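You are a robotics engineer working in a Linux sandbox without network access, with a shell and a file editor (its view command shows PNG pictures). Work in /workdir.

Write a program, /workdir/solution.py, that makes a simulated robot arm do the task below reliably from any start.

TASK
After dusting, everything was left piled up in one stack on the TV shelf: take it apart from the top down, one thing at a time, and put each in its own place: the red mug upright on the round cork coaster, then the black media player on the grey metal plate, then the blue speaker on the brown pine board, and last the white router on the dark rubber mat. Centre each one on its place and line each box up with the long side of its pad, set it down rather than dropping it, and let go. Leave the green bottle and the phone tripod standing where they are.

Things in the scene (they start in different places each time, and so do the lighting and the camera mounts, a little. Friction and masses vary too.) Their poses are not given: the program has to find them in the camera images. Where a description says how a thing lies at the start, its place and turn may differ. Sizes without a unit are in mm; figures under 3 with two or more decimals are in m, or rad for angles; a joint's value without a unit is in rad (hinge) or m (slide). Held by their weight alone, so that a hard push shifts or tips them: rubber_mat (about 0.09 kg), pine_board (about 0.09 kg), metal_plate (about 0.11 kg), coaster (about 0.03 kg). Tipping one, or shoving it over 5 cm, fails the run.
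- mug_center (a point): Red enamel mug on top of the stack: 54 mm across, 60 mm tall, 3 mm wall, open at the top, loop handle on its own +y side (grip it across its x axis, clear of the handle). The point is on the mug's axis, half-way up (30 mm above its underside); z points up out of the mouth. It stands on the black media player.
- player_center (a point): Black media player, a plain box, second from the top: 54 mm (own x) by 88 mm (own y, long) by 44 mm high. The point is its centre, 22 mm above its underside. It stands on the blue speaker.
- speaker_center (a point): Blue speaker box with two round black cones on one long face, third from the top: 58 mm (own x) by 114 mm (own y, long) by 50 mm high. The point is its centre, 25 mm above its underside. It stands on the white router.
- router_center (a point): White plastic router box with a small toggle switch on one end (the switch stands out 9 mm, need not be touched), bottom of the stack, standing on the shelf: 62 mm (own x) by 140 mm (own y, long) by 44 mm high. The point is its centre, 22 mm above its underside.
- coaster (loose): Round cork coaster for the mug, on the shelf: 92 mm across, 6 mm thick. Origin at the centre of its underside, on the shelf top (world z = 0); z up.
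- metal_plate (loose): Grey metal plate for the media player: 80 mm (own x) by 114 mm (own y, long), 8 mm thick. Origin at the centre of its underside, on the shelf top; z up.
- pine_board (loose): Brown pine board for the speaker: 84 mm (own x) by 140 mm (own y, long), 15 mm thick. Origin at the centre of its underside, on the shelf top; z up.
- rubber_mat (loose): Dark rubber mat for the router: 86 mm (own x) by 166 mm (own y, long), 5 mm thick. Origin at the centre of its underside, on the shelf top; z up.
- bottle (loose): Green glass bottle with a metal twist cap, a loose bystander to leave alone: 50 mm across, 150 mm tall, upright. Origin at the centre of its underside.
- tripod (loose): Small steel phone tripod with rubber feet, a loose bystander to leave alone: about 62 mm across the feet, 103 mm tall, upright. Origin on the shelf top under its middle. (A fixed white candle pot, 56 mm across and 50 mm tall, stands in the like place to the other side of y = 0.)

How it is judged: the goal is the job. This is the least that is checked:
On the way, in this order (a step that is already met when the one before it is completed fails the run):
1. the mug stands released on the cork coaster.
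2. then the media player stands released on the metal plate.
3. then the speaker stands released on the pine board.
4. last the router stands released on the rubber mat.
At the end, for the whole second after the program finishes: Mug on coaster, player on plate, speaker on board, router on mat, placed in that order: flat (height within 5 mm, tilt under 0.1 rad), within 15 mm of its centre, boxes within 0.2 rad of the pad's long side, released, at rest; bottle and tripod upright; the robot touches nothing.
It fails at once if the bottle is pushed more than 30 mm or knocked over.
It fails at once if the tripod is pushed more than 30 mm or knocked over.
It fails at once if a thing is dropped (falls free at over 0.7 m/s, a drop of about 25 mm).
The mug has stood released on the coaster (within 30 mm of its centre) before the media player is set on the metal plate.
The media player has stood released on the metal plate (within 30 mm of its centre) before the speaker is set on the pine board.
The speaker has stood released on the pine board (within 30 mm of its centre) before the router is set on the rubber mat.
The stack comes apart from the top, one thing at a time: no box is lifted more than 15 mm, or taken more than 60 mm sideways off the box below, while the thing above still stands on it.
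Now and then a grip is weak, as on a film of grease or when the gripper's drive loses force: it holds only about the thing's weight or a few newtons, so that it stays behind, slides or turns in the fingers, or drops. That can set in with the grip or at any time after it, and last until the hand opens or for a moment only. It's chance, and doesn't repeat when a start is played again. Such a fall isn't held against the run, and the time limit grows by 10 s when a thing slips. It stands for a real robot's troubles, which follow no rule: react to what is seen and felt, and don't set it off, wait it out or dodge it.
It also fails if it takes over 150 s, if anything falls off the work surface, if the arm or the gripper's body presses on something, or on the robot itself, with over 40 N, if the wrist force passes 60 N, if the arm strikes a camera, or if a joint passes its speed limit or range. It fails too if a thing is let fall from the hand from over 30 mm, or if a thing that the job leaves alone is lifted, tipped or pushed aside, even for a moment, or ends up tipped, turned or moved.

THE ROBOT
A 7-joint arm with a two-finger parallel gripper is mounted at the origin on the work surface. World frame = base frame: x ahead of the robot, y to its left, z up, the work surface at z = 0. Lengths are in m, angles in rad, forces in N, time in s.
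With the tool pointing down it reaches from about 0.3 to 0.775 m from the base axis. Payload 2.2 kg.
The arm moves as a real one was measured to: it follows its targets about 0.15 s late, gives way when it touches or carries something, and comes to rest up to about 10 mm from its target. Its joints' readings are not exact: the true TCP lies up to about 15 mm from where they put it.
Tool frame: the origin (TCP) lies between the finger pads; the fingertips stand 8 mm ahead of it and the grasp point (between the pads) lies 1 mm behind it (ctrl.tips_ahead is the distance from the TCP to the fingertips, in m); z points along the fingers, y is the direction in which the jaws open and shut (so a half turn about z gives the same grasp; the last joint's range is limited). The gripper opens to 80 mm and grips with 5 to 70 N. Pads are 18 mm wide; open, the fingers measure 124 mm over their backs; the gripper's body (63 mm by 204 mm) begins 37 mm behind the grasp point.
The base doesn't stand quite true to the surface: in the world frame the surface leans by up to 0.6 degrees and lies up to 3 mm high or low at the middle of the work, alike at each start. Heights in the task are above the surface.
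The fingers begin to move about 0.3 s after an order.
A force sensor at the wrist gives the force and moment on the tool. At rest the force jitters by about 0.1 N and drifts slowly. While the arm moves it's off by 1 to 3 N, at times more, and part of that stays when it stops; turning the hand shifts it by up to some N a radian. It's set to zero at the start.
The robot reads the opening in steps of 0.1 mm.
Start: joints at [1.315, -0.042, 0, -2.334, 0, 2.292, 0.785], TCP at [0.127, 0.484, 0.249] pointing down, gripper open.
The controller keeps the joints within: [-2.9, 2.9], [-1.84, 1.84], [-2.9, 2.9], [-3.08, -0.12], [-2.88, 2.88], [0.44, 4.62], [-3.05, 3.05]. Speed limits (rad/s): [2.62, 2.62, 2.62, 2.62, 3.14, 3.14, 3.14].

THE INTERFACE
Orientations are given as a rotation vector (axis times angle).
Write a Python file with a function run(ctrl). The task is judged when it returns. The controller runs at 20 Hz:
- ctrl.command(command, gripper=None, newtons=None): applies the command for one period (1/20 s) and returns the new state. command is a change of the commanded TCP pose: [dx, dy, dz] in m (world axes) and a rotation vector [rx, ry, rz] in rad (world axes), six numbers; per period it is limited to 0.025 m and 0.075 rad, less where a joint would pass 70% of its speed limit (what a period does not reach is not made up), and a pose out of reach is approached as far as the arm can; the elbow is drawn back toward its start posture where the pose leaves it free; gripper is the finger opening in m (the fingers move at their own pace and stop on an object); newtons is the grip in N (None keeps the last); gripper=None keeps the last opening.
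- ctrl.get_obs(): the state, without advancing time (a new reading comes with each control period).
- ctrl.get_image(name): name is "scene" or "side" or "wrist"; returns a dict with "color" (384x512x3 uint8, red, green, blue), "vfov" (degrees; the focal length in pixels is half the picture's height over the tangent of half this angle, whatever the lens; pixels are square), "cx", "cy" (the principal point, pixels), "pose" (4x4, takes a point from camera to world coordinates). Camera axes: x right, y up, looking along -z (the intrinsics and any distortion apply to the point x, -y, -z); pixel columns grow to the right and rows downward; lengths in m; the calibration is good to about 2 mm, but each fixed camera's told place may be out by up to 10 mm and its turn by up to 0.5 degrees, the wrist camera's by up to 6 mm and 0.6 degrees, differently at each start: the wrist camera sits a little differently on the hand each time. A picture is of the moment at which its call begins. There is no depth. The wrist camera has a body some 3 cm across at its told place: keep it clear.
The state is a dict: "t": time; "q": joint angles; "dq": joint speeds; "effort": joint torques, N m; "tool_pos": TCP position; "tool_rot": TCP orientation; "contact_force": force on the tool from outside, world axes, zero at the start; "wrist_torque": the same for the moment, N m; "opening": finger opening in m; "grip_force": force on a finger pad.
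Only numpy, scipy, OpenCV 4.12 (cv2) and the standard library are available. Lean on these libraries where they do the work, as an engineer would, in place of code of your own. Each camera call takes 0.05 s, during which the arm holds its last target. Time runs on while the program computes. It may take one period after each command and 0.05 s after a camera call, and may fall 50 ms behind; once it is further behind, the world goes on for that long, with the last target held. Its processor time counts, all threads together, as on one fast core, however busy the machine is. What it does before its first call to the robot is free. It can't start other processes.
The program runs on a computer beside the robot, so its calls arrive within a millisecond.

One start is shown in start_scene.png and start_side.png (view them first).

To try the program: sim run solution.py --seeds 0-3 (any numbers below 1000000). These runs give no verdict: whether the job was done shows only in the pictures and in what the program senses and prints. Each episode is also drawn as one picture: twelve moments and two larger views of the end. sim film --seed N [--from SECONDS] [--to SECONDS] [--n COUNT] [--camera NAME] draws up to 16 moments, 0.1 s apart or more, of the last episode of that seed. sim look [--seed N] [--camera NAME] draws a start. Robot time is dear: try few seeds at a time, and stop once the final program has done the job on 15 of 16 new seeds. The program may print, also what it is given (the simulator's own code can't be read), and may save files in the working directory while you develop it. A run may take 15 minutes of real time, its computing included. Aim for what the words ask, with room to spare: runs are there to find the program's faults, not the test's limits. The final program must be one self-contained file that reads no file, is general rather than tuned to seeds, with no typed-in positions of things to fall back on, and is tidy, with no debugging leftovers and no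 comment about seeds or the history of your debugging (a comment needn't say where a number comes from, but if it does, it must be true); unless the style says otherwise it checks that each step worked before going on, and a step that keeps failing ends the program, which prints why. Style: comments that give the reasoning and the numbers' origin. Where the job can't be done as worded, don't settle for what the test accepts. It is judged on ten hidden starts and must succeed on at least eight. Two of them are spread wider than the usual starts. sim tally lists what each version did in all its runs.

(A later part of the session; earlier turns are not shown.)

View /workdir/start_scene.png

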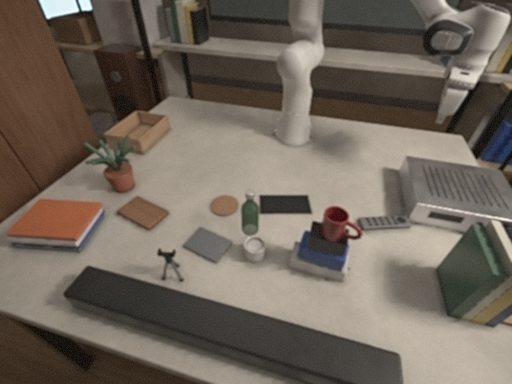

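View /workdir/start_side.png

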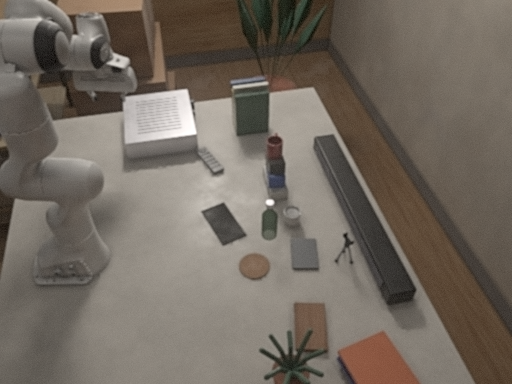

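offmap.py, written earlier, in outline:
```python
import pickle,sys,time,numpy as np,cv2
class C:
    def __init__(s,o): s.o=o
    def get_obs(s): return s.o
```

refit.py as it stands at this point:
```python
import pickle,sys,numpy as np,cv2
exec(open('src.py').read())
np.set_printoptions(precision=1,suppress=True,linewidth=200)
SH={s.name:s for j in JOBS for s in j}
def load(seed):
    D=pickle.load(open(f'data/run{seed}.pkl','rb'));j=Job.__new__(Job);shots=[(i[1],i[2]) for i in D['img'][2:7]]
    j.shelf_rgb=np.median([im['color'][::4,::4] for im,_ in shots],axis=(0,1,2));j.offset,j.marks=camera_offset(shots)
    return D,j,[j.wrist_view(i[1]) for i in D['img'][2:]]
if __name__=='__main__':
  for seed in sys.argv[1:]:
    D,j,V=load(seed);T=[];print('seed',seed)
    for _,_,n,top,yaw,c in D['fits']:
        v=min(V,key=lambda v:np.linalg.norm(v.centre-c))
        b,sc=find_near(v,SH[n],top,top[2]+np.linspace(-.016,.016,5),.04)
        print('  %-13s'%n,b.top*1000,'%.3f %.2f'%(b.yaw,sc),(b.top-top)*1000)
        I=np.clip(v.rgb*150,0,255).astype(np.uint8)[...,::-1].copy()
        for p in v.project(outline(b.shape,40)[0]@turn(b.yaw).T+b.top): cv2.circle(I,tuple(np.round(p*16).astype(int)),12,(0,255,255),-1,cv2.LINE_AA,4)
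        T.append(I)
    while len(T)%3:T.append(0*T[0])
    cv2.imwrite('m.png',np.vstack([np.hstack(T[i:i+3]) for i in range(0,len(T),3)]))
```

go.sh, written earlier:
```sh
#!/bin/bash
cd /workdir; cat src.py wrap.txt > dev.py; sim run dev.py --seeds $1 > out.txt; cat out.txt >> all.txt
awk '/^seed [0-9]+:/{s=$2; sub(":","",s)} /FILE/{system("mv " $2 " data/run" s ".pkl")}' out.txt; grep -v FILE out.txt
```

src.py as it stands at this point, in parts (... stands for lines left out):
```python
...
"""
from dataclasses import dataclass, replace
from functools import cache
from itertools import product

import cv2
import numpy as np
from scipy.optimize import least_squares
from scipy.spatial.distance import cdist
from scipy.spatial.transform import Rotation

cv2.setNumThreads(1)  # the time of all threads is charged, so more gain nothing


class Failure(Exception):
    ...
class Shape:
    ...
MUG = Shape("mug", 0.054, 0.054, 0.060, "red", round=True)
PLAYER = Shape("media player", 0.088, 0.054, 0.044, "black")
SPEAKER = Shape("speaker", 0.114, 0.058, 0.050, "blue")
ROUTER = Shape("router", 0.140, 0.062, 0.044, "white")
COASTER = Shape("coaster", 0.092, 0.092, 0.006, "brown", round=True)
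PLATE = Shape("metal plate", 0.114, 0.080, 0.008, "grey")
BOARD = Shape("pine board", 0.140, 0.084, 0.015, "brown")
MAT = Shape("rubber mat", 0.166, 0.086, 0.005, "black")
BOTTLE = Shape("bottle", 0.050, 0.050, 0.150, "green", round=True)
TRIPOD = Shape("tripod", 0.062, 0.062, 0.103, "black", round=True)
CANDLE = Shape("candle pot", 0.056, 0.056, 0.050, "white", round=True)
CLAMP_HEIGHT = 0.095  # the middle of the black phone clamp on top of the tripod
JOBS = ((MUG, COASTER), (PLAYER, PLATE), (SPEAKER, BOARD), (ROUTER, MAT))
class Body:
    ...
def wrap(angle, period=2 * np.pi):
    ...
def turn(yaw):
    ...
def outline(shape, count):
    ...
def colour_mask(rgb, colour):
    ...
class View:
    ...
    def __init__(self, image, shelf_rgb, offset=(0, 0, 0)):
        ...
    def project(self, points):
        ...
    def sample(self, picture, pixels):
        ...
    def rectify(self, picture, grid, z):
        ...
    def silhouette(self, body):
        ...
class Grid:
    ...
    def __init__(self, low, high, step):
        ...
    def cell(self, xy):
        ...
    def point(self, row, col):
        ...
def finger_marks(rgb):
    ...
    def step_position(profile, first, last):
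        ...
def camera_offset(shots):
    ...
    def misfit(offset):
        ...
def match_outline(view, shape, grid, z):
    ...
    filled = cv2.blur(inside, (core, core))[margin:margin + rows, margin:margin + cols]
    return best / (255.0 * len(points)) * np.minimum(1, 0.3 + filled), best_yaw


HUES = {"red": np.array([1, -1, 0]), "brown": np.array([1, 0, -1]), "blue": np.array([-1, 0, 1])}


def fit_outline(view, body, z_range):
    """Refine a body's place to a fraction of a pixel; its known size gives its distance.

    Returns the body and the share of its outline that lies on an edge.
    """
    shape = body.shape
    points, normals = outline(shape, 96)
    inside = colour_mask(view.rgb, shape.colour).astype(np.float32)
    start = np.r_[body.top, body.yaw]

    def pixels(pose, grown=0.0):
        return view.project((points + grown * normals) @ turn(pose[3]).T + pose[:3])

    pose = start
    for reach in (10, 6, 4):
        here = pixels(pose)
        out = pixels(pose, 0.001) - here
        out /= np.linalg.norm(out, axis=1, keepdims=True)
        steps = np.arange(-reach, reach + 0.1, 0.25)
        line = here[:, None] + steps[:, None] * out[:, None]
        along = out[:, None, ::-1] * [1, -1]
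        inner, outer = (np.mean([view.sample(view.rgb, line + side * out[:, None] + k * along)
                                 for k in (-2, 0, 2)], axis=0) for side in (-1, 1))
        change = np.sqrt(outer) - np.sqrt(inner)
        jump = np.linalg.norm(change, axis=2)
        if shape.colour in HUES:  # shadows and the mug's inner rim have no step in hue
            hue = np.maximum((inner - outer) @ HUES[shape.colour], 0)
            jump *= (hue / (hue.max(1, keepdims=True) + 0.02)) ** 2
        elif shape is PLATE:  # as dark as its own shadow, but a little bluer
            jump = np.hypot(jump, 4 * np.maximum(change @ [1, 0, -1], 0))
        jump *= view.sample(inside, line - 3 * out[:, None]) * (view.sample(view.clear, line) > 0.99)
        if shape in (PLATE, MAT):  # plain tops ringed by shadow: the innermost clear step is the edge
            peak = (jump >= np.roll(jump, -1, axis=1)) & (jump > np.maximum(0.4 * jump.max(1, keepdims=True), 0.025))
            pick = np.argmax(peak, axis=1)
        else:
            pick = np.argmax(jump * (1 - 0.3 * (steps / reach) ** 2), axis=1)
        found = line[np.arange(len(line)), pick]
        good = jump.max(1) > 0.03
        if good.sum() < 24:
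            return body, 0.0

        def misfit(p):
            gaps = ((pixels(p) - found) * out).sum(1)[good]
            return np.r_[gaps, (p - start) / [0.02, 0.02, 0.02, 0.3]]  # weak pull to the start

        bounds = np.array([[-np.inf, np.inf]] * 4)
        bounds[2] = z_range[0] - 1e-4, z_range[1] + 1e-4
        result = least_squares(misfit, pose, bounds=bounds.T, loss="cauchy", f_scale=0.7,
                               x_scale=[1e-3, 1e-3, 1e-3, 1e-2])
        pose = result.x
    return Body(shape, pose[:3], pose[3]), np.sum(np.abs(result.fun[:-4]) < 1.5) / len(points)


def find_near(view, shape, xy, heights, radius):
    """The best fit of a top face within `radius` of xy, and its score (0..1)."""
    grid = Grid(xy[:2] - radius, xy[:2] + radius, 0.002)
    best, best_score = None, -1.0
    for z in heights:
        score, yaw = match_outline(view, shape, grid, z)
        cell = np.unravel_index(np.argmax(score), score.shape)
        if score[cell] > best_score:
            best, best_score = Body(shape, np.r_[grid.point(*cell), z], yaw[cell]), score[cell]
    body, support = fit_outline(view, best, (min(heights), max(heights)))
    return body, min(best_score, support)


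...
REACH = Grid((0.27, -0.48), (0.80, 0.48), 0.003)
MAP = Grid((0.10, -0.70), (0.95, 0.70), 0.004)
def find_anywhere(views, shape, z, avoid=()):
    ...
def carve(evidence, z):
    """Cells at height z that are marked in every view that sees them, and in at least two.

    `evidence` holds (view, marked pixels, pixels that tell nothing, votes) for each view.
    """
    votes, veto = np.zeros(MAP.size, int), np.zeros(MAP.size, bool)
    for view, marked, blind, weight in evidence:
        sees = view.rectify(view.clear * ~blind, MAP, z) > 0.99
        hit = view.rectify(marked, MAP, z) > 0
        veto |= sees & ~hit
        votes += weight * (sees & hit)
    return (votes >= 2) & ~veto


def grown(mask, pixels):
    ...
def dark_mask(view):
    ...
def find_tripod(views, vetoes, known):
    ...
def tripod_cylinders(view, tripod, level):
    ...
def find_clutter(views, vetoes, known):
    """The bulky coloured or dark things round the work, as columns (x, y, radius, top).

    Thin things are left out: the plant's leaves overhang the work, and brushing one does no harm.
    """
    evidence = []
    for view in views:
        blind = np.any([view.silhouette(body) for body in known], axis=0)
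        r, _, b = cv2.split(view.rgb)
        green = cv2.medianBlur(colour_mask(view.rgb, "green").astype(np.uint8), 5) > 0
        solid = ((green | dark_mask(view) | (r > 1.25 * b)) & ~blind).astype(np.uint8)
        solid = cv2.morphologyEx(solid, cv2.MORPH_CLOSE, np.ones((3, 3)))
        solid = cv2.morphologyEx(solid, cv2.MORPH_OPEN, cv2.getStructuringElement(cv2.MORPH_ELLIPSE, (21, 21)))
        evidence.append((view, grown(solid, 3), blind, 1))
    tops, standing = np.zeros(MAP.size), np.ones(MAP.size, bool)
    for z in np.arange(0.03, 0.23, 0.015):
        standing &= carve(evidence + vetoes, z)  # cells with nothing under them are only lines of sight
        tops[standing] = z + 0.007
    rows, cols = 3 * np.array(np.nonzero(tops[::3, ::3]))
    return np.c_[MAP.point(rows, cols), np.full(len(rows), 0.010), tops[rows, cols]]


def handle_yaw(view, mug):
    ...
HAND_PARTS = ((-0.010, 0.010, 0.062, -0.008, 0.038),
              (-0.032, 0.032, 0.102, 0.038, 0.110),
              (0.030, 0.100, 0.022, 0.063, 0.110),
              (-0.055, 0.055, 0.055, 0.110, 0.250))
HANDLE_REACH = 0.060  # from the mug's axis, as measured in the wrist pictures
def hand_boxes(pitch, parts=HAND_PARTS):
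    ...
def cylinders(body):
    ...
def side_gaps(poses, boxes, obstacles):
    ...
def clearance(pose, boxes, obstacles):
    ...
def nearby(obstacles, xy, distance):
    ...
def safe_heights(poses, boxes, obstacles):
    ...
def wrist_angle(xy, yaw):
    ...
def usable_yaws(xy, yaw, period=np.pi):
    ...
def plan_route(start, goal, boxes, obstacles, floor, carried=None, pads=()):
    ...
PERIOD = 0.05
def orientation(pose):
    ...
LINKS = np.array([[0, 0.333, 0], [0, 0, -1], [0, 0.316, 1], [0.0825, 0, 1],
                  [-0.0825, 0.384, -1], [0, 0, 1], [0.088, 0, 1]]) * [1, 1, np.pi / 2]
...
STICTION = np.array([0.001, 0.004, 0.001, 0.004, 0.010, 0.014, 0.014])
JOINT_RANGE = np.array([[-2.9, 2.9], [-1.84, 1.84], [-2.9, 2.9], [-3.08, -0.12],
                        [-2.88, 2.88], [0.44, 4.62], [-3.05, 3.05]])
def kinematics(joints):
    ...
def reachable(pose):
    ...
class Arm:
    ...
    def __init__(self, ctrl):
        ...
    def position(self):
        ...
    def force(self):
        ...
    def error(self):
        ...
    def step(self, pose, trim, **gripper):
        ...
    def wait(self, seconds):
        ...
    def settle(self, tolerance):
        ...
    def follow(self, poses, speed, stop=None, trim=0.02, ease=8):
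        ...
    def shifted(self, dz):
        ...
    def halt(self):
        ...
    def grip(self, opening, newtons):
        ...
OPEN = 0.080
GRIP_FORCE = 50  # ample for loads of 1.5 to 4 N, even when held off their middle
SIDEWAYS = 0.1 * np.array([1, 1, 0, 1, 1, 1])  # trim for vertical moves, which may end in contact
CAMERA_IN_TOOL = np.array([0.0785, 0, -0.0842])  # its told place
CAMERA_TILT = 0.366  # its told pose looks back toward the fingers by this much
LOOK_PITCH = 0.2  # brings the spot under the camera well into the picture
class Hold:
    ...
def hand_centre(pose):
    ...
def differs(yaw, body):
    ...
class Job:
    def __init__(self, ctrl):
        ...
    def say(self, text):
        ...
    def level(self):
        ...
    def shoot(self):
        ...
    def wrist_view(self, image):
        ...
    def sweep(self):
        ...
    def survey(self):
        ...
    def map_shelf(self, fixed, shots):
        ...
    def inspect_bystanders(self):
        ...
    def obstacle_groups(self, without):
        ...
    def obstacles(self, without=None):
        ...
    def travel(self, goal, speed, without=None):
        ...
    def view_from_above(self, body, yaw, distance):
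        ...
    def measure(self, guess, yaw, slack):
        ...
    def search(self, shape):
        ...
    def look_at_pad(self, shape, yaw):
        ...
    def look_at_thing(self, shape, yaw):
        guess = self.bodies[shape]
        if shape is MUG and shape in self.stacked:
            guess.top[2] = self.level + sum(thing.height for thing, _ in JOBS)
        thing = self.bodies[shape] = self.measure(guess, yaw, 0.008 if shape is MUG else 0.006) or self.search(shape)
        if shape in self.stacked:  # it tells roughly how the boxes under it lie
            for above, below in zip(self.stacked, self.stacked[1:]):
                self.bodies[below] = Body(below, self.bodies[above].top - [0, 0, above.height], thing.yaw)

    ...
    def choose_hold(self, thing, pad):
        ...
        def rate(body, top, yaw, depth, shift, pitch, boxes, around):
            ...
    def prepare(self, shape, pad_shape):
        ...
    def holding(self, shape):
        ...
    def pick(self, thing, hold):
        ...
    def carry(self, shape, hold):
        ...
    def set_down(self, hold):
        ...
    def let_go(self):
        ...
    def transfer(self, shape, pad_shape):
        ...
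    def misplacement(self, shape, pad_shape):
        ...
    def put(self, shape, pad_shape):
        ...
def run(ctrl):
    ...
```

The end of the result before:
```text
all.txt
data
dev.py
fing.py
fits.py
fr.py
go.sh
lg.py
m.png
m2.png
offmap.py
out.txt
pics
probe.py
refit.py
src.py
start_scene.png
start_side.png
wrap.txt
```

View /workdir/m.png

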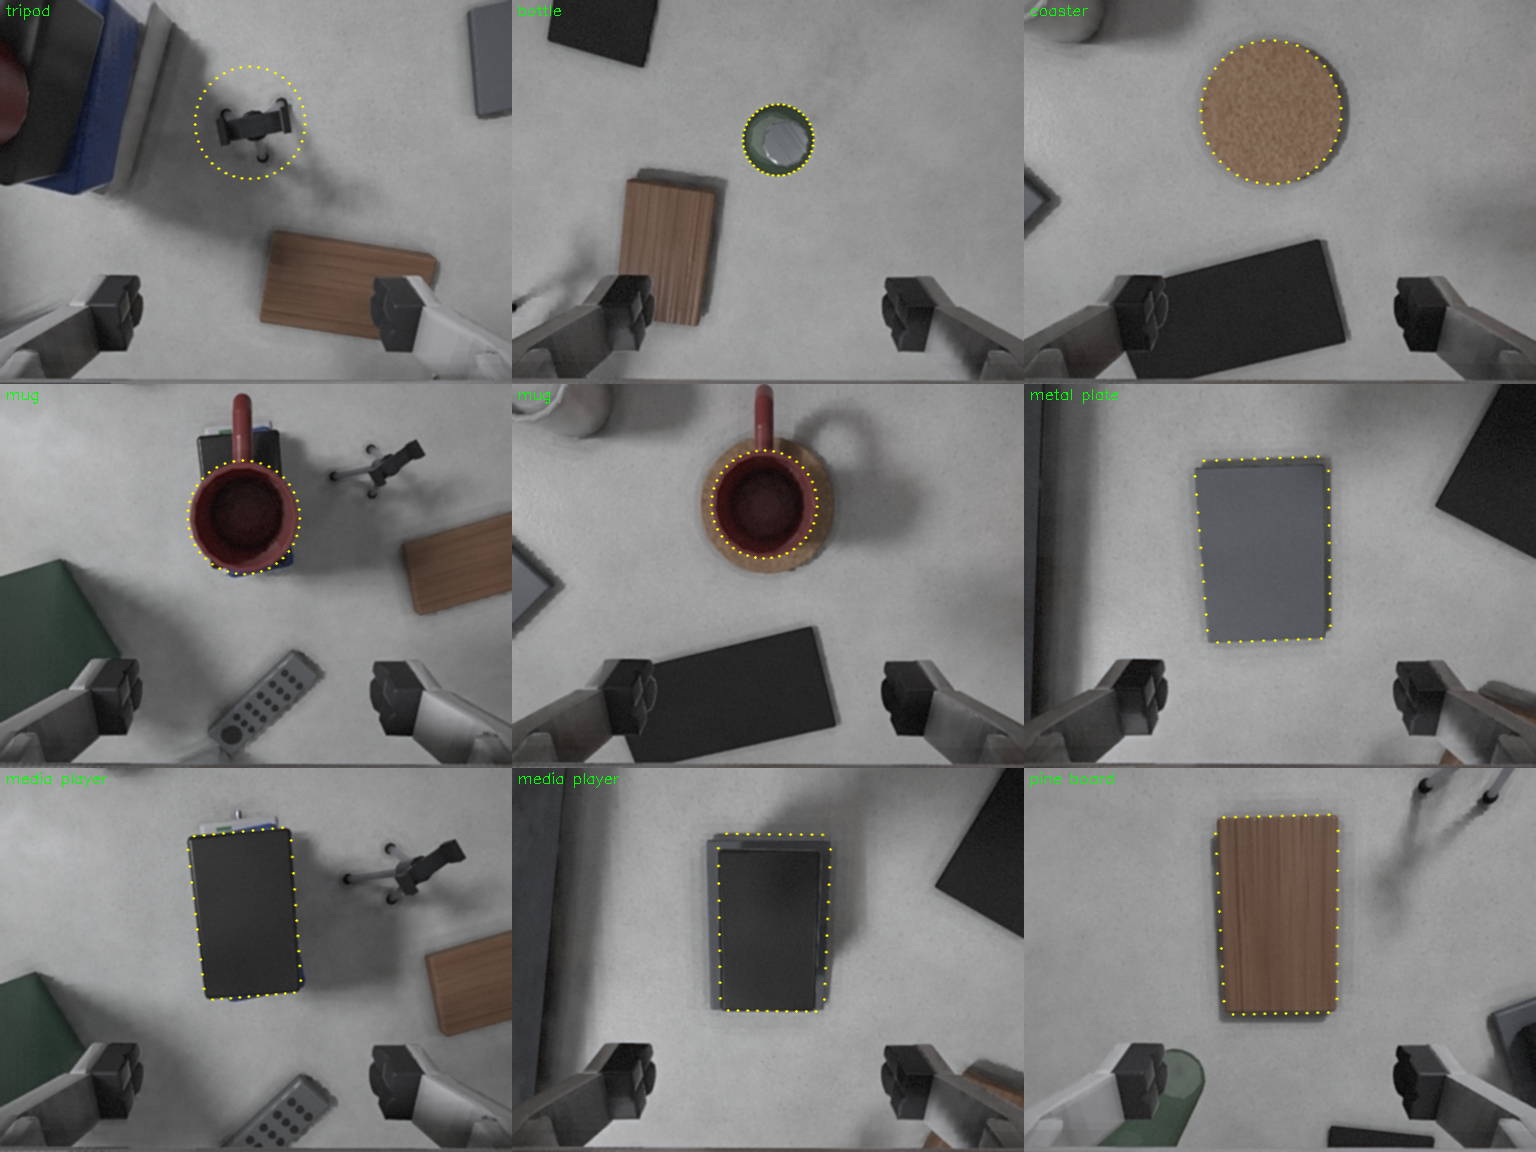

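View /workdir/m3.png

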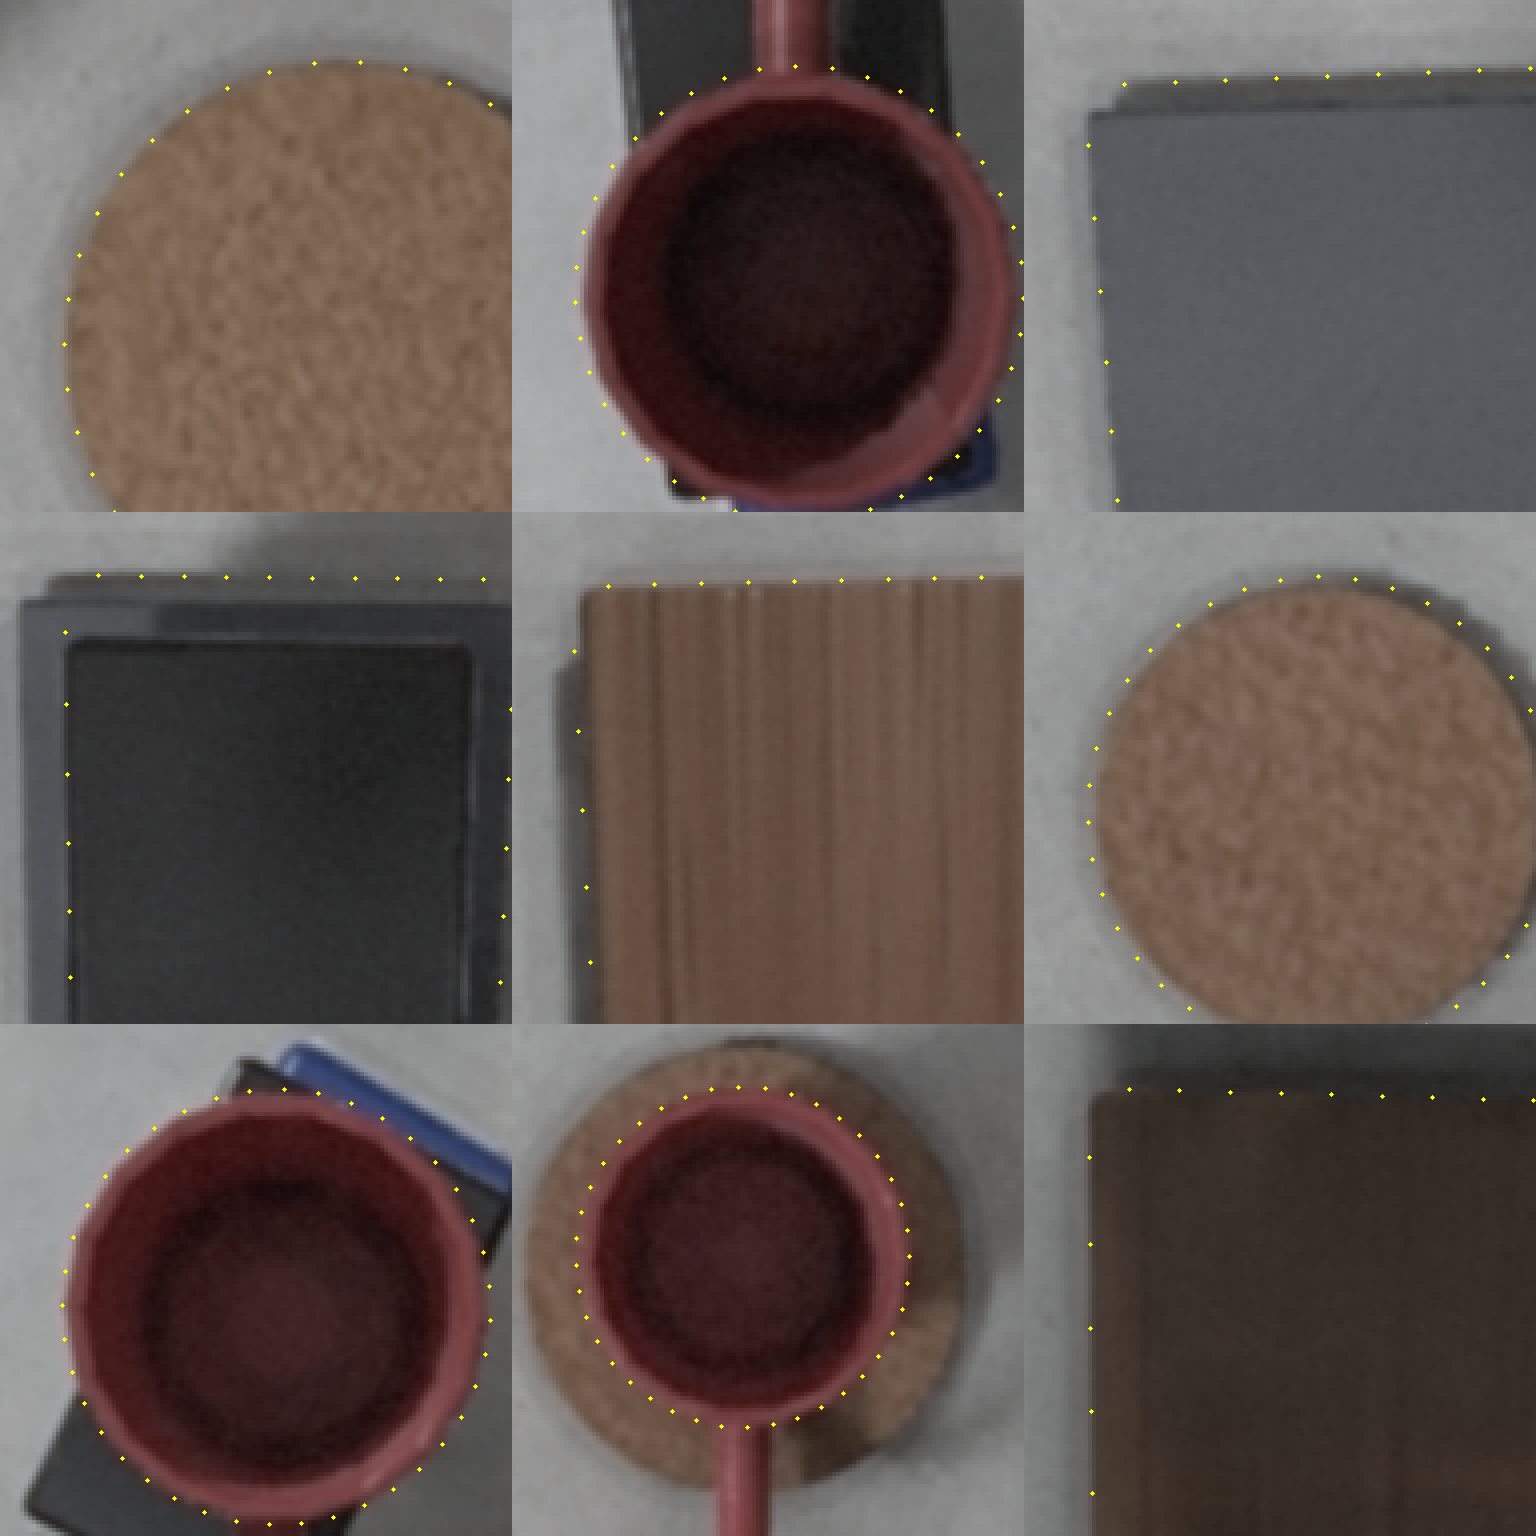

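```bash
cd /workdir; python3 - <<'E'
s=open('src.py').read()
i=s.index("def fit_outline");j=s.index("def find_near")
s=s[:i]+'''def edge_offsets(view, shape, here, out, reach):
    """How many pixels along `out` the shape's edge lies from each point, and whether one was seen."""
    steps = np.arange(-reach, reach + 0.1, 0.25)
    line = here[:, None] + steps[:, None] * out[:, None]

    def along_sides(picture, shift):  # averaged with the neighbours on the same side, against noise
        values = view.sample(picture, line + shift * out[:, None])
        sides = values.reshape((1 if shape.round else 4, -1) + values.shape[1:])
        return uniform_filter1d(sides, 9, axis=1).reshape(values.shape)

    inner, outer = along_sides(view.rgb, -1), along_sides(view.rgb, 1)
    change = np.sqrt(np.abs(outer)) - np.sqrt(np.abs(inner))
    jump = np.linalg.norm(change, axis=2)
    if shape.colour in HUES:  # shadows and the mug's inner rim have no step in hue
        hue = np.maximum((inner - outer) @ HUES[shape.colour], 0)
        jump *= (hue / (hue.max(1, keepdims=True) + 0.01)) ** 2
    elif shape is PLATE:  # as dark as its own shadow, but a little bluer
        jump = np.hypot(jump, 4 * np.maximum(change @ [1, 0, -1], 0))
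    jump *= along_sides(colour_mask(view.rgb, shape.colour).astype(np.float32), -3)
    jump *= view.sample(view.clear, line) > 0.99
    if shape in (PLATE, MAT, PLAYER):  # plain tops amid shadow: the innermost clear step is the edge
        clear = jump > np.maximum(0.2 * jump.max(1, keepdims=True), 0.03)
        pick = np.argmax(clear & (jump == maximum_filter1d(jump, 17, axis=1)), axis=1)
    else:
        pick = np.argmax(jump * (1 - 0.3 * (steps / reach) ** 2), axis=1)
    return steps[pick], jump.max(1) > 0.03


def fit_outline(view, body, z_range):
    """Refine a body's place to a fraction of a pixel; its known size gives its distance.

    Returns the body and the share of its outline that lies on an edge.
    """
    points, normals = outline(body.shape, 200)
    start = pose = np.r_[body.top, body.yaw]

    def pixels(p, swell=0.0):
        centre = np.r_[p[:2], np.clip(p[2], *z_range)]
        return view.project((points + swell * normals) @ turn(p[3]).T + centre)

    def misfit(p):
        gaps = ((pixels(p) - here) * out).sum(1) - offsets
        return np.r_[gaps[seen], (p - start) / [0.02, 0.02, 0.02, 0.3]]  # a weak pull to the start

    pose = np.r_[pose[:2], np.mean(z_range) if np.ptp(z_range) < 0.04 else pose[2], pose[3]]
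    # From a wide search with a lenient loss to a narrow one that ignores stray edges.
    for reach, tolerance in ((12, 4.0), (9, 2.0), (6, 1.0), (4, 0.7)):
        here = pixels(pose)
        out = pixels(pose, 0.001) - here
        out /= np.linalg.norm(out, axis=1, keepdims=True)
        offsets, seen = edge_offsets(view, body.shape, here, out, reach)
        if seen.mean() < 0.25:
            return body, 0.0
        result = least_squares(misfit, pose, loss="cauchy", f_scale=tolerance, x_scale=[1e-3, 1e-3, 1e-3, 1e-2])
        pose = result.x
        pose[2] = np.clip(pose[2], z_range[0] + 1e-4, z_range[1] - 1e-4)
    return Body(body.shape, pose[:3], pose[3]), np.sum(np.abs(result.fun[:-4]) < 1.5) / len(points)


'''+s[j:]
s=s.replace("from scipy.optimize","from scipy.ndimage import maximum_filter1d, uniform_filter1d\nfrom scipy.optimize")
open('src.py','w').write(s)
E
cat > refit.py <<'E'
import sys
from offmap import *
SH={s.name:s for j in JOBS for s in j}
NOM={'mug':(.198,.066),'media player':(.138,.052),'speaker':(.094,.065),'router':(.044,.049)}
T=[]
for seed in sys.argv[1:]:
    D,j,V=load(seed);print('seed',seed,end=' ')
    for _,_,n,top,yaw,c in D['fits']:
        if n not in SH: continue
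        v=min(V,key=lambda v:np.linalg.norm(v.centre-c))
        z=min(NOM.get(n,(SH[n].height,)),key=lambda z:abs(z-top[2]))
        b,sc=find_near(v,SH[n],top,z+np.linspace(-.012,.012,5),.04)
        print('%s %+.1f(%.2f)'%(n.split()[-1],(b.top[2]-z)*1000,sc),end=' ')
        I=np.clip(v.rgb*150,0,255).astype(np.uint8)[...,::-1].copy()
        for p in v.project(outline(b.shape,40)[0]@turn(b.yaw).T+b.top): cv2.circle(I,tuple(np.round(p*16).astype(int)),12,(0,255,255),-1,cv2.LINE_AA,4)
        if n in('media player','metal plate'):T.append(I[20:300,130:386])
    print()
while len(T)%6:T.append(0*T[0])
cv2.imwrite('m.png',np.vstack([np.hstack(T[i:i+6]) for i in range(0,len(T),6)][:5]))
E
python3 refit.py 2 3 4 5 6
```

View /workdir/m.png

```text
seed 2 coaster -0.6(0.95) mug +2.9(0.98) mug -2.4(0.97) plate +3.6(0.90) player -1.6(0.85) player -4.3(0.95) board +3.3(0.91) speaker -3.2(0.99) speaker -0.8(0.97) mat +0.9(0.94) router -4.1(0.91) router -0.3(0.93) 
seed 3 coaster +4.1(0.98) coaster +11.8(0.97) mug +2.9(0.98) mug +11.9(0.85) plate +2.9(0.81) player +1.2(0.87) player +0.2(0.93) board +1.3(0.77) speaker -3.0(0.98) speaker -1.2(0.92) mat +1.7(0.95) router -2.9(0.92) router -1.5(0.68) router +0.5(0.96) 
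seed 4 coaster +3.7(0.86) mug -3.9(0.97) mug +2.8(0.98) plate -3.5(0.94) player -6.5(0.88) player -10.0(0.77) board +1.0(0.95) speaker -6.7(0.99) speaker -1.5(0.91) mat +3.8(1.00) router -3.6(0.78) router +2.0(0.96) 
seed 5 coaster +5.1(0.96) mug +9.7(0.94) mug +4.6(0.85) plate +4.1(0.99) player +4.5(0.76) player +3.9(0.87) board -2.8(0.94) speaker +0.1(0.98) speaker -3.3(0.99) mat +1.7(1.00) router +0.9(0.82) router +0.1(0.96) 
seed 6 coaster +4.2(0.98) mug -0.9(0.87) mug -2.6(0.93) plate +1.8(0.88) player -2.6(0.76) player -0.9(0.89) board +1.9(0.91) speaker -4.4(0.98) speaker +0.1(0.96) mat -0.1(1.00) router -3.4(0.75) router +2.1(0.79)
```

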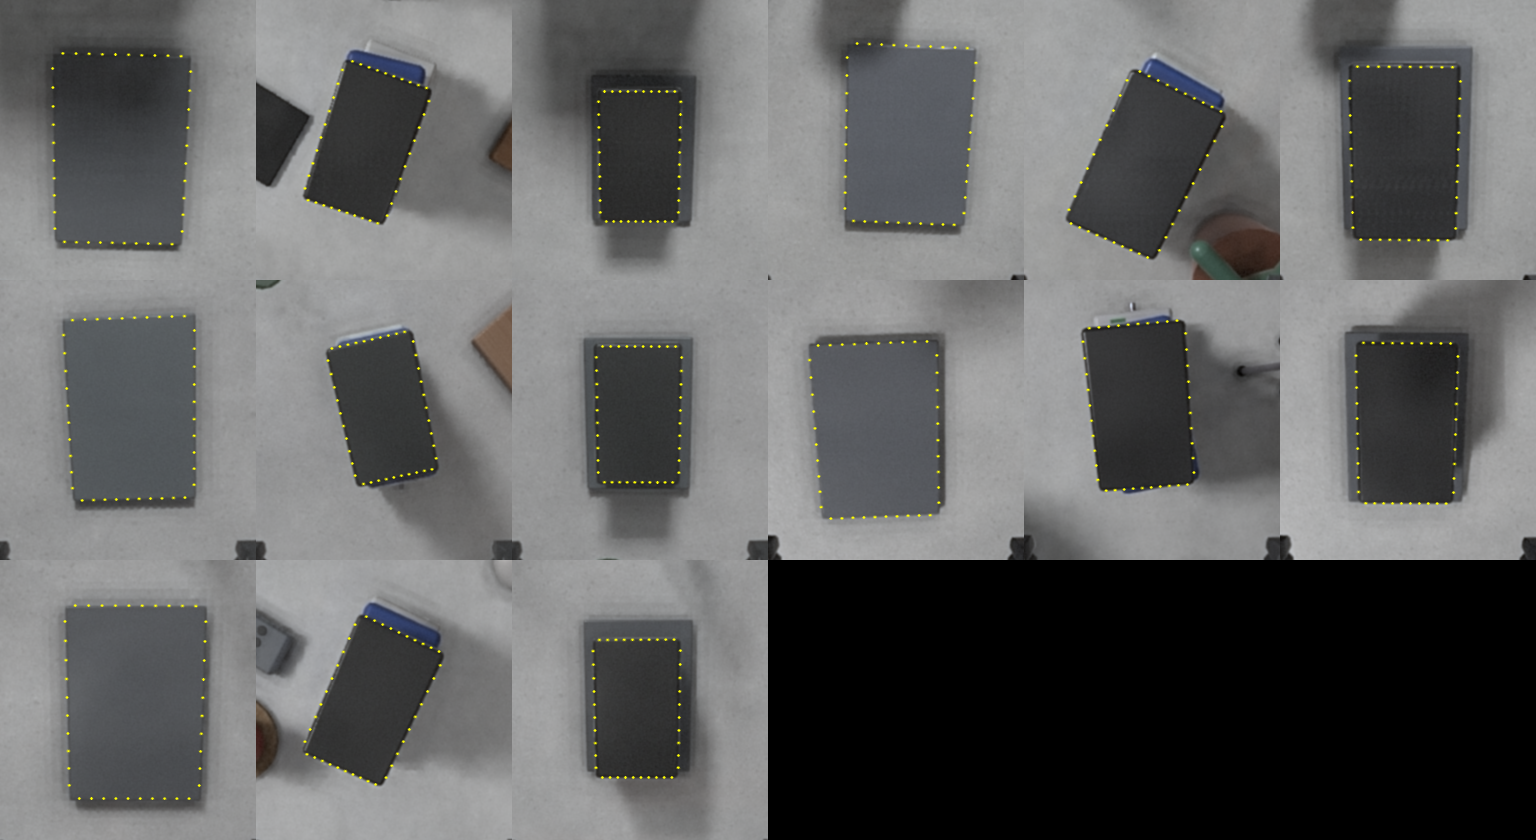

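```bash
cd /workdir; python3 - <<'E'
s=open('src.py').read()
def rep(a,b):
    global s
    assert s.count(a)==1,a
    s=s.replace(a,b)
rep("        return view.project((points + swell * normals) @ turn(p[3]).T + centre)","        return view.project((points + swell * normals) @ turn(0 if body.shape.round else p[3]).T + centre)")
rep("    start = pose = np.r_[body.top, body.yaw]\n","    start = np.r_[body.top, body.yaw]\n")
rep("    pose = np.r_[pose[:2], np.mean(z_range) if np.ptp(z_range) < 0.04 else pose[2], pose[3]]\n","    pose = start.copy()\n    pose[2] = np.clip(pose[2], z_range[0] + 0.003, z_range[1] - 0.003)\n")
open('src.py','w').write(s)
E
python3 refit.py 2 3 4 5 6; python3 - <<'E'
import sys; sys.path.insert(0,'/workdir')
from offmap import *
D,j,V=load(3)
known=[replace(b,shape=replace(s,width=s.length,round=True)) if s in j.stacked else b for s,b in j.bodies.items()]
T=[]
for v in V[2:5]:
    I=np.clip(v.rgb*150,0,255).astype(np.uint8)[...,::-1].copy()
    I[np.any([v.silhouette(b) for b in known],axis=0),1]=200;T.append(I)
cv2.imwrite('m.png',np.hstack(T))
E
```

View /workdir/m.png

```text
seed 2 coaster -2.7(0.94) mug +0.8(0.98) mug -2.3(0.97) plate +3.6(0.90) player -1.6(0.85) player -4.2(0.94) board +3.2(0.91) speaker -3.2(0.99) speaker -0.8(0.97) mat +0.9(0.94) router -4.0(0.91) router -0.3(0.93) 
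seed 3 coaster -1.1(0.98) coaster +0.1(0.97) mug +1.1(0.98) mug -1.0(0.84) plate +2.9(0.80) player +1.2(0.86) player +0.2(0.93) board +1.3(0.77) speaker -3.0(0.98) speaker -1.2(0.92) mat +1.7(0.95) router -2.9(0.92) router -1.5(0.68) router +0.5(0.96) 
seed 4 coaster +3.2(0.86) mug -4.1(0.97) mug +2.7(0.98) plate -3.5(0.94) player -6.5(0.88) player -10.0(0.77) board +1.0(0.95) speaker -6.8(0.99) speaker -1.5(0.91) mat +3.8(1.00) router -3.6(0.78) router +2.0(0.96) 
seed 5 coaster +5.1(0.95) mug +5.0(0.94) mug +3.3(0.85) plate +4.1(0.99) player +4.5(0.77) player +3.9(0.87) board -2.8(0.94) speaker +0.1(0.98) speaker -3.4(0.99) mat +1.7(1.00) router +0.9(0.82) router +0.1(0.96) 
seed 6 coaster -2.3(0.98) mug -0.9(0.87) mug -4.5(0.93) plate +1.7(0.88) player -2.6(0.76) player -0.9(0.89) board +2.0(0.91) speaker -4.4(0.98) speaker +0.1(0.96) mat -0.1(1.00) router -3.4(0.75) router +2.1(0.79)
```

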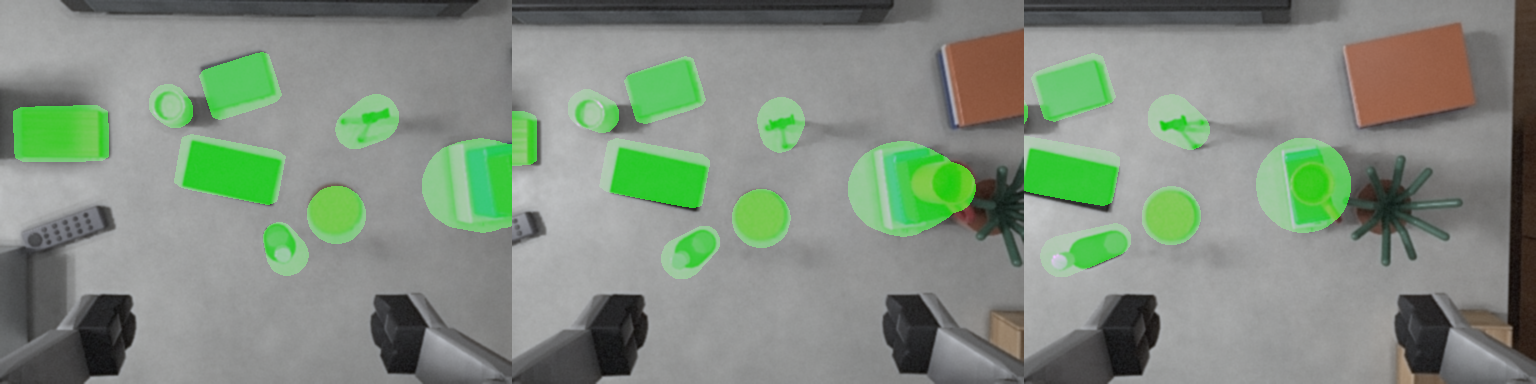

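```bash
cd /workdir; python3 - <<'E'
s=open('src.py').read()
def rep(a,b):
    global s
    assert s.count(a)==1,a
    s=s.replace(a,b)
rep("evidence.append((view, grown(solid, 3), blind, 1))","evidence.append((view, grown(solid, 3), blind, 2))  # near the edge, one view has to do")
rep("Cells at height z that are marked in every view that sees them, and in at least two.","Cells at height z that are marked in every view that sees them, and get two votes.")
rep("0.008 if shape is MUG else 0.006)","0.008)")
open('src.py','w').write(s)
E
python3 offmap.py 2 3 4 6 | grep hold | sed -n 5,8p; ./go.sh 7-10 | grep -v -e ' hold ' -e '^ *[67]\.. s'
```

View /workdir/m.png

```text
   0.0 s     hold [ 0.528 -0.387  0.174  0.698  0.   ] [ 0.477 -0.138  0.045 -1.047  0.   ] [-0.017  0.043  0.027 -0.036] room 24 cost 0.6
   0.0 s     hold [ 0.548 -0.38   0.115  0.227 -0.2  ] [ 0.717  0.02   0.028 -1.29  -0.2  ] [-0.022  0.044  0.027 -0.02 ] room 89 cost 3.1
   0.0 s     hold [ 0.53  -0.384  0.067  0.182  0.   ] [0.612 0.359 0.043 1.585 0.   ] [-0.     0.057  0.029 -0.026] room 100 cost 9.0
   0.0 s     hold [ 0.54  -0.381  0.017  0.157  0.   ] [0.546 0.062 0.027 1.376 0.   ] [-0.011  0.07   0.031 -0.02 ] room 57 cost 3.2
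seed 7: ran (88.3 s, 2.25 s of it while the program computed)
  peaks (forces smoothed over 0.04 s; joint_speed as a share of its limit): {'wrist_N': 7.31, 'joint_speed': 0.45}
  printed:
      12.7 s  tripod [ 0.71  -0.201  0.01   0.103  0.702 -0.184  0.033  0.035] [3.297 7.67 ] bottle [ 0.453 -0.001  0.088] 0.62 [ -0.433  14.163 -62.404]
      14.4 s  coaster [ 0.404 -0.203  0.004] 0.00 0.95 moved [ 8.107 16.103 -1.679] from 0.23
      17.6 s  mug [0.538 0.215 0.201] 0.00 1.00 moved [-2.13   5.461  4.384] from 0.16
      22.0 s  grip 0.0523 49.8 F [-0.555  0.007  1.266] err [0.241 0.665 1.066]
      23.1 s  lifted F [-0.471  0.194 -1.55 ]
      23.1 s  route z [0.203 0.202 0.159 0.135 0.135 0.079 0.069 0.069 0.069]
      28.9 s  touch at [-0.214  0.015  0.693] F [-2.955  0.97   8.796]
      31.6 s  mug [ 0.405 -0.2    0.065] 0.00 0.97 moved [0.462 3.245 0.489] from 0.17
      31.6 s  the mug is on the coaster, 3.3 mm and 0.000 rad off
      35.5 s  metal plate [0.642 0.337 0.01 ] 1.61 0.88 moved [3.272 3.912 3.788] from 0.26
      37.1 s  media player [0.54  0.209 0.137] 2.25 0.86 moved [ 2.02  -6.775 -3.465] from 0.17
      42.0 s  grip 0.0538 49.9 F [-0.408  0.03   0.488] err [-0.218 -0.042 -0.281]
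      43.1 s  lifted F [-0.028  0.097 -2.772]
      43.1 s  route z [0.139 0.138 0.138 0.138 0.138 0.138 0.153 0.174 0.194]
      48.3 s  touch at [0.895 0.45  1.013] F [-0.884 -0.513  3.86 ]
      51.4 s  media player [0.643 0.337 0.052] 1.61 0.81 moved [ 0.877  0.476 -2.499] from 0.17
      51.4 s  the media player is on the metal plate, 1.0 mm and 0.000 rad off
      53.2 s  pine board [ 0.624 -0.028  0.017] 1.45 0.91 moved [11.974 14.177  1.852] from 0.22
      54.9 s  speaker [0.539 0.212 0.09 ] 2.25 0.90 moved [-0.601  3.042 -2.926] from 0.17
      59.4 s  grip 0.0578 49.9 F [-1.214 -0.346  1.656] err [-0.669 -0.158 -0.613]
      60.5 s  lifted F [-0.437  0.501 -3.893]
      60.5 s  route z [0.092 0.091 0.091 0.107 0.139 0.139 0.139 0.118 0.086]
      65.4 s  touch at [ 0.648  0.13  -2.891] F [-1.012 -0.562  4.012]
      68.1 s  speaker [ 0.624 -0.027  0.065] 1.46 0.96 moved [-0.146  1.077 -2.523] from 0.17
      68.1 s  the speaker is on the pine board, 1.1 mm and 0.009 rad off
      69.8 s  rubber mat [ 0.593 -0.314  0.009] 1.77 0.98 moved [-0.532  6.808  2.171] from 0.21
      72.3 s  router [0.542 0.209 0.043] 2.25 0.77 moved [ 2.869 -2.292  2.993] from 0.17
      76.5 s  grip 0.0617 49.9 F [-0.312 -0.239  0.428] err [-0.539 -0.282 -0.986]
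      77.6 s  lifted F [-0.101  0.073 -2.413]
      77.6 s  route z [0.057 0.116 0.185 0.197 0.197 0.175 0.109 0.057 0.057]
      83.7 s  touch at [ 0.151  0.049 -1.039] F [-2.662  1.556  6.18 ]
      86.8 s  router [ 0.59  -0.314  0.051] 1.78 0.75 moved [-2.982  0.273 -2.617] from 0.17
      86.8 s  the router is on the rubber mat, 3.0 mm and 0.005 rad off
      86.8 s  done
seed 8: ran (83.68 s, 2.13 s of it while the program computed)
  peaks (forces smoothed over 0.04 s; joint_speed as a share of its limit): {'wrist_N': 8.13, 'joint_speed': 0.69}
  printed:
      12.4 s  tripod [ 0.634 -0.147  0.009  0.103  0.642 -0.16   0.033  0.035] [ 1.036 10.885] bottle [ 0.462 -0.01   0.087] 0.60 [ -3.374  13.647 -62.583]
      14.9 s  coaster [ 0.493 -0.164  0.005] 0.00 0.94 moved [ 4.058 12.909 -0.989] from 0.23
      17.1 s  mug [0.571 0.246 0.199] 0.00 0.99 moved [-5.353  6.371  2.136] from 0.17
      21.1 s  grip 0.0524 49.8 F [-0.464  0.275  0.252] err [-2.089 -0.24  -0.662]
      22.1 s  lifted F [-0.102  0.025 -1.23 ]
      22.1 s  route z [0.201 0.2   0.2   0.147 0.1   0.136 0.163 0.143 0.098]
      28.1 s  touch at [ 0.402 -0.064  0.845] F [-4.36   2.08  11.914]
      30.9 s  mug [ 0.492 -0.166  0.065] 0.00 0.96 moved [-0.75  -1.643 -0.089] from 0.16
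      30.9 s  the mug is on the coaster, 1.8 mm and 0.000 rad off
      32.6 s  metal plate [ 0.51  -0.369  0.005] 1.53 0.86 moved [ 3.467  5.898 -1.698] from 0.32
      36.1 s  media player [0.573 0.251 0.135] 1.67 0.92 moved [ 2.338  4.887 -4.291] from 0.17
      40.7 s  grip 0.0538 49.7 F [-0.557 -0.641  1.171] err [0.572 0.441 0.289]
      41.8 s  lifted F [ 0.172 -0.089 -2.009]
      41.8 s  route z [0.137 0.136 0.135 0.193 0.181 0.108 0.098 0.053 0.053]
      48.8 s  touch at [ 0.353  0.008 -0.226] F [-0.695  0.291  3.851]
      52.2 s  media player [ 0.507 -0.373  0.046] 1.51 0.92 moved [-3.144 -3.507 -3.739] from 0.28
      52.2 s  the media player is on the metal plate, 4.7 mm and 0.018 rad off
      54.5 s  pine board [0.68  0.034 0.017] 1.42 0.92 moved [ 7.719 19.269  3.622] from 0.22
      56.0 s  speaker [0.574 0.251 0.091] 1.64 0.93 moved [1.327 0.17  0.267] from 0.17
      60.0 s  grip 0.0579 49.7 F [-0.707 -0.139  1.696] err [-0.079 -0.31   0.944]
      61.1 s  lifted F [ 0.18   0.494 -3.869]
      61.1 s  route z [0.093 0.092 0.092 0.092 0.092 0.092 0.072 0.06  0.06 ]
      65.1 s  touch at [-0.034  0.254 -3.393] F [-3.028  0.055 13.235]
      67.7 s  speaker [0.68  0.034 0.066] 1.42 0.97 moved [ 0.377  0.062 -1.217] from 0.17
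      67.7 s  the speaker is on the pine board, 0.4 mm and 0.008 rad off
      69.2 s  rubber mat [0.46  0.148 0.005] 1.50 0.96 moved [-5.193  4.291  0.772] from 0.21
      70.9 s  router [0.578 0.256 0.044] 1.67 0.75 moved [3.634 5.03  2.815] from 0.17
      74.7 s  grip 0.0618 49.7 F [-0.19  -0.063  0.057] err [-0.035  0.162  0.054]
      75.8 s  lifted F [ 0.101  0.052 -3.58 ]
      75.8 s  route z [0.054 0.054 0.054 0.054 0.054 0.054 0.054 0.054 0.054]
      79.6 s  touch at [-0.039  0.012 -2.891] F [-4.884 -0.718 20.256]
      82.2 s  router [0.46  0.148 0.048] 1.50 0.89 moved [ 0.584  0.009 -0.682] from 0.17
      82.2 s  the router is on the rubber mat, 0.6 mm and 0.002 rad off
      82.2 s  done
seed 9: ran (8.44 s, 0.19 s of it while the program computed)
  peaks (forces smoothed over 0.04 s; joint_speed as a share of its limit): {'wrist_N': 2.35, 'joint_speed': 0.3}
  printed:
seed 10: ran (77.85 s, 1.85 s of it while the program computed)
  peaks (forces smoothed over 0.04 s; joint_speed as a share of its limit): {'wrist_N': 3.87, 'joint_speed': 0.52}
  printed:
      12.5 s  tripod [ 0.607 -0.165  0.009  0.103  0.601 -0.153  0.033  0.035] [3.783 4.109] bottle [ 0.434 -0.019  0.087] 0.66 [ -1.089  10.759 -62.817]
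      15.5 s  coaster [ 0.461 -0.254  0.007] 0.00 0.93 moved [7.84  3.697 0.813] from 0.23
      18.0 s  mug [ 0.687 -0.2    0.204] 0.00 0.89 moved [-9.109  6.833  4.697] from 0.17
      22.6 s  grip 0.0524 49.7 F [-0.027 -0.062 -0.384] err [-0.93   0.267  0.349]
      23.7 s  lifted F [ 0.119  0.269 -0.834]
      23.7 s  route z [0.206 0.205 0.205 0.205 0.205 0.185 0.156 0.126 0.092]
      28.0 s  touch at [ 0.158  0.202 -0.329] F [-1.702  0.169  3.816]
      30.8 s  mug [ 0.463 -0.253  0.066] 0.00 0.82 moved [ 2.082  1.129 -0.661] from 0.17
      30.8 s  the mug is on the coaster, 2.4 mm and 0.000 rad off
      35.3 s  metal plate [0.549 0.372 0.009] 1.84 0.84 moved [ 2.866  5.637 -0.13 ] from 0.22
      40.1 s  media player [ 0.691 -0.197  0.142] 1.24 0.90 moved [ 4.343  3.354 -1.228] from 0.17
      44.7 s  grip 0.0538 49.8 F [-1.095  0.246  0.894] err [ 0.569 -0.336  0.32 ]
      45.8 s  lifted F [ 0.127  0.001 -2.433]
      45.8 s  route z [0.144 0.149 0.149 0.075 0.056 0.056 0.056 0.072 0.148]
      52.9 s  touch at [0.676 0.407 4.493] F [-2.28  -2.119  7.341]
      59.5 s  media player [0.571 0.357 0.049] 0.27 0.29 moved [ 21.914 -15.049  -3.437] from 0.18
      60.9 s  search media player [0.552 0.365 0.046] 1.84 0.86
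      62.0 s  media player [0.569 0.35  0.034] 0.27 0.28 moved [ 16.546 -14.3   -12.709] from 0.18
      74.0 s  media player [0.55  0.374 0.047] 1.85 0.72 moved [-10.608  10.669  -2.461] from 0.27
      76.4 s  media player [0.57  0.351 0.038] 0.27 0.27 moved [ 19.261 -22.65   -9.783] from 0.18
      76.4 s  giving up: cannot find the media player standing upright
seed 7 drawn, picture: /workdir/pics/film_19_7.png
seed 8 drawn, picture: /workdir/pics/film_19_8.png
seed 9 drawn, picture: /workdir/pics/film_19_9.png
seed 10 drawn, picture: /workdir/pics/film_19_10.png
4 run
```

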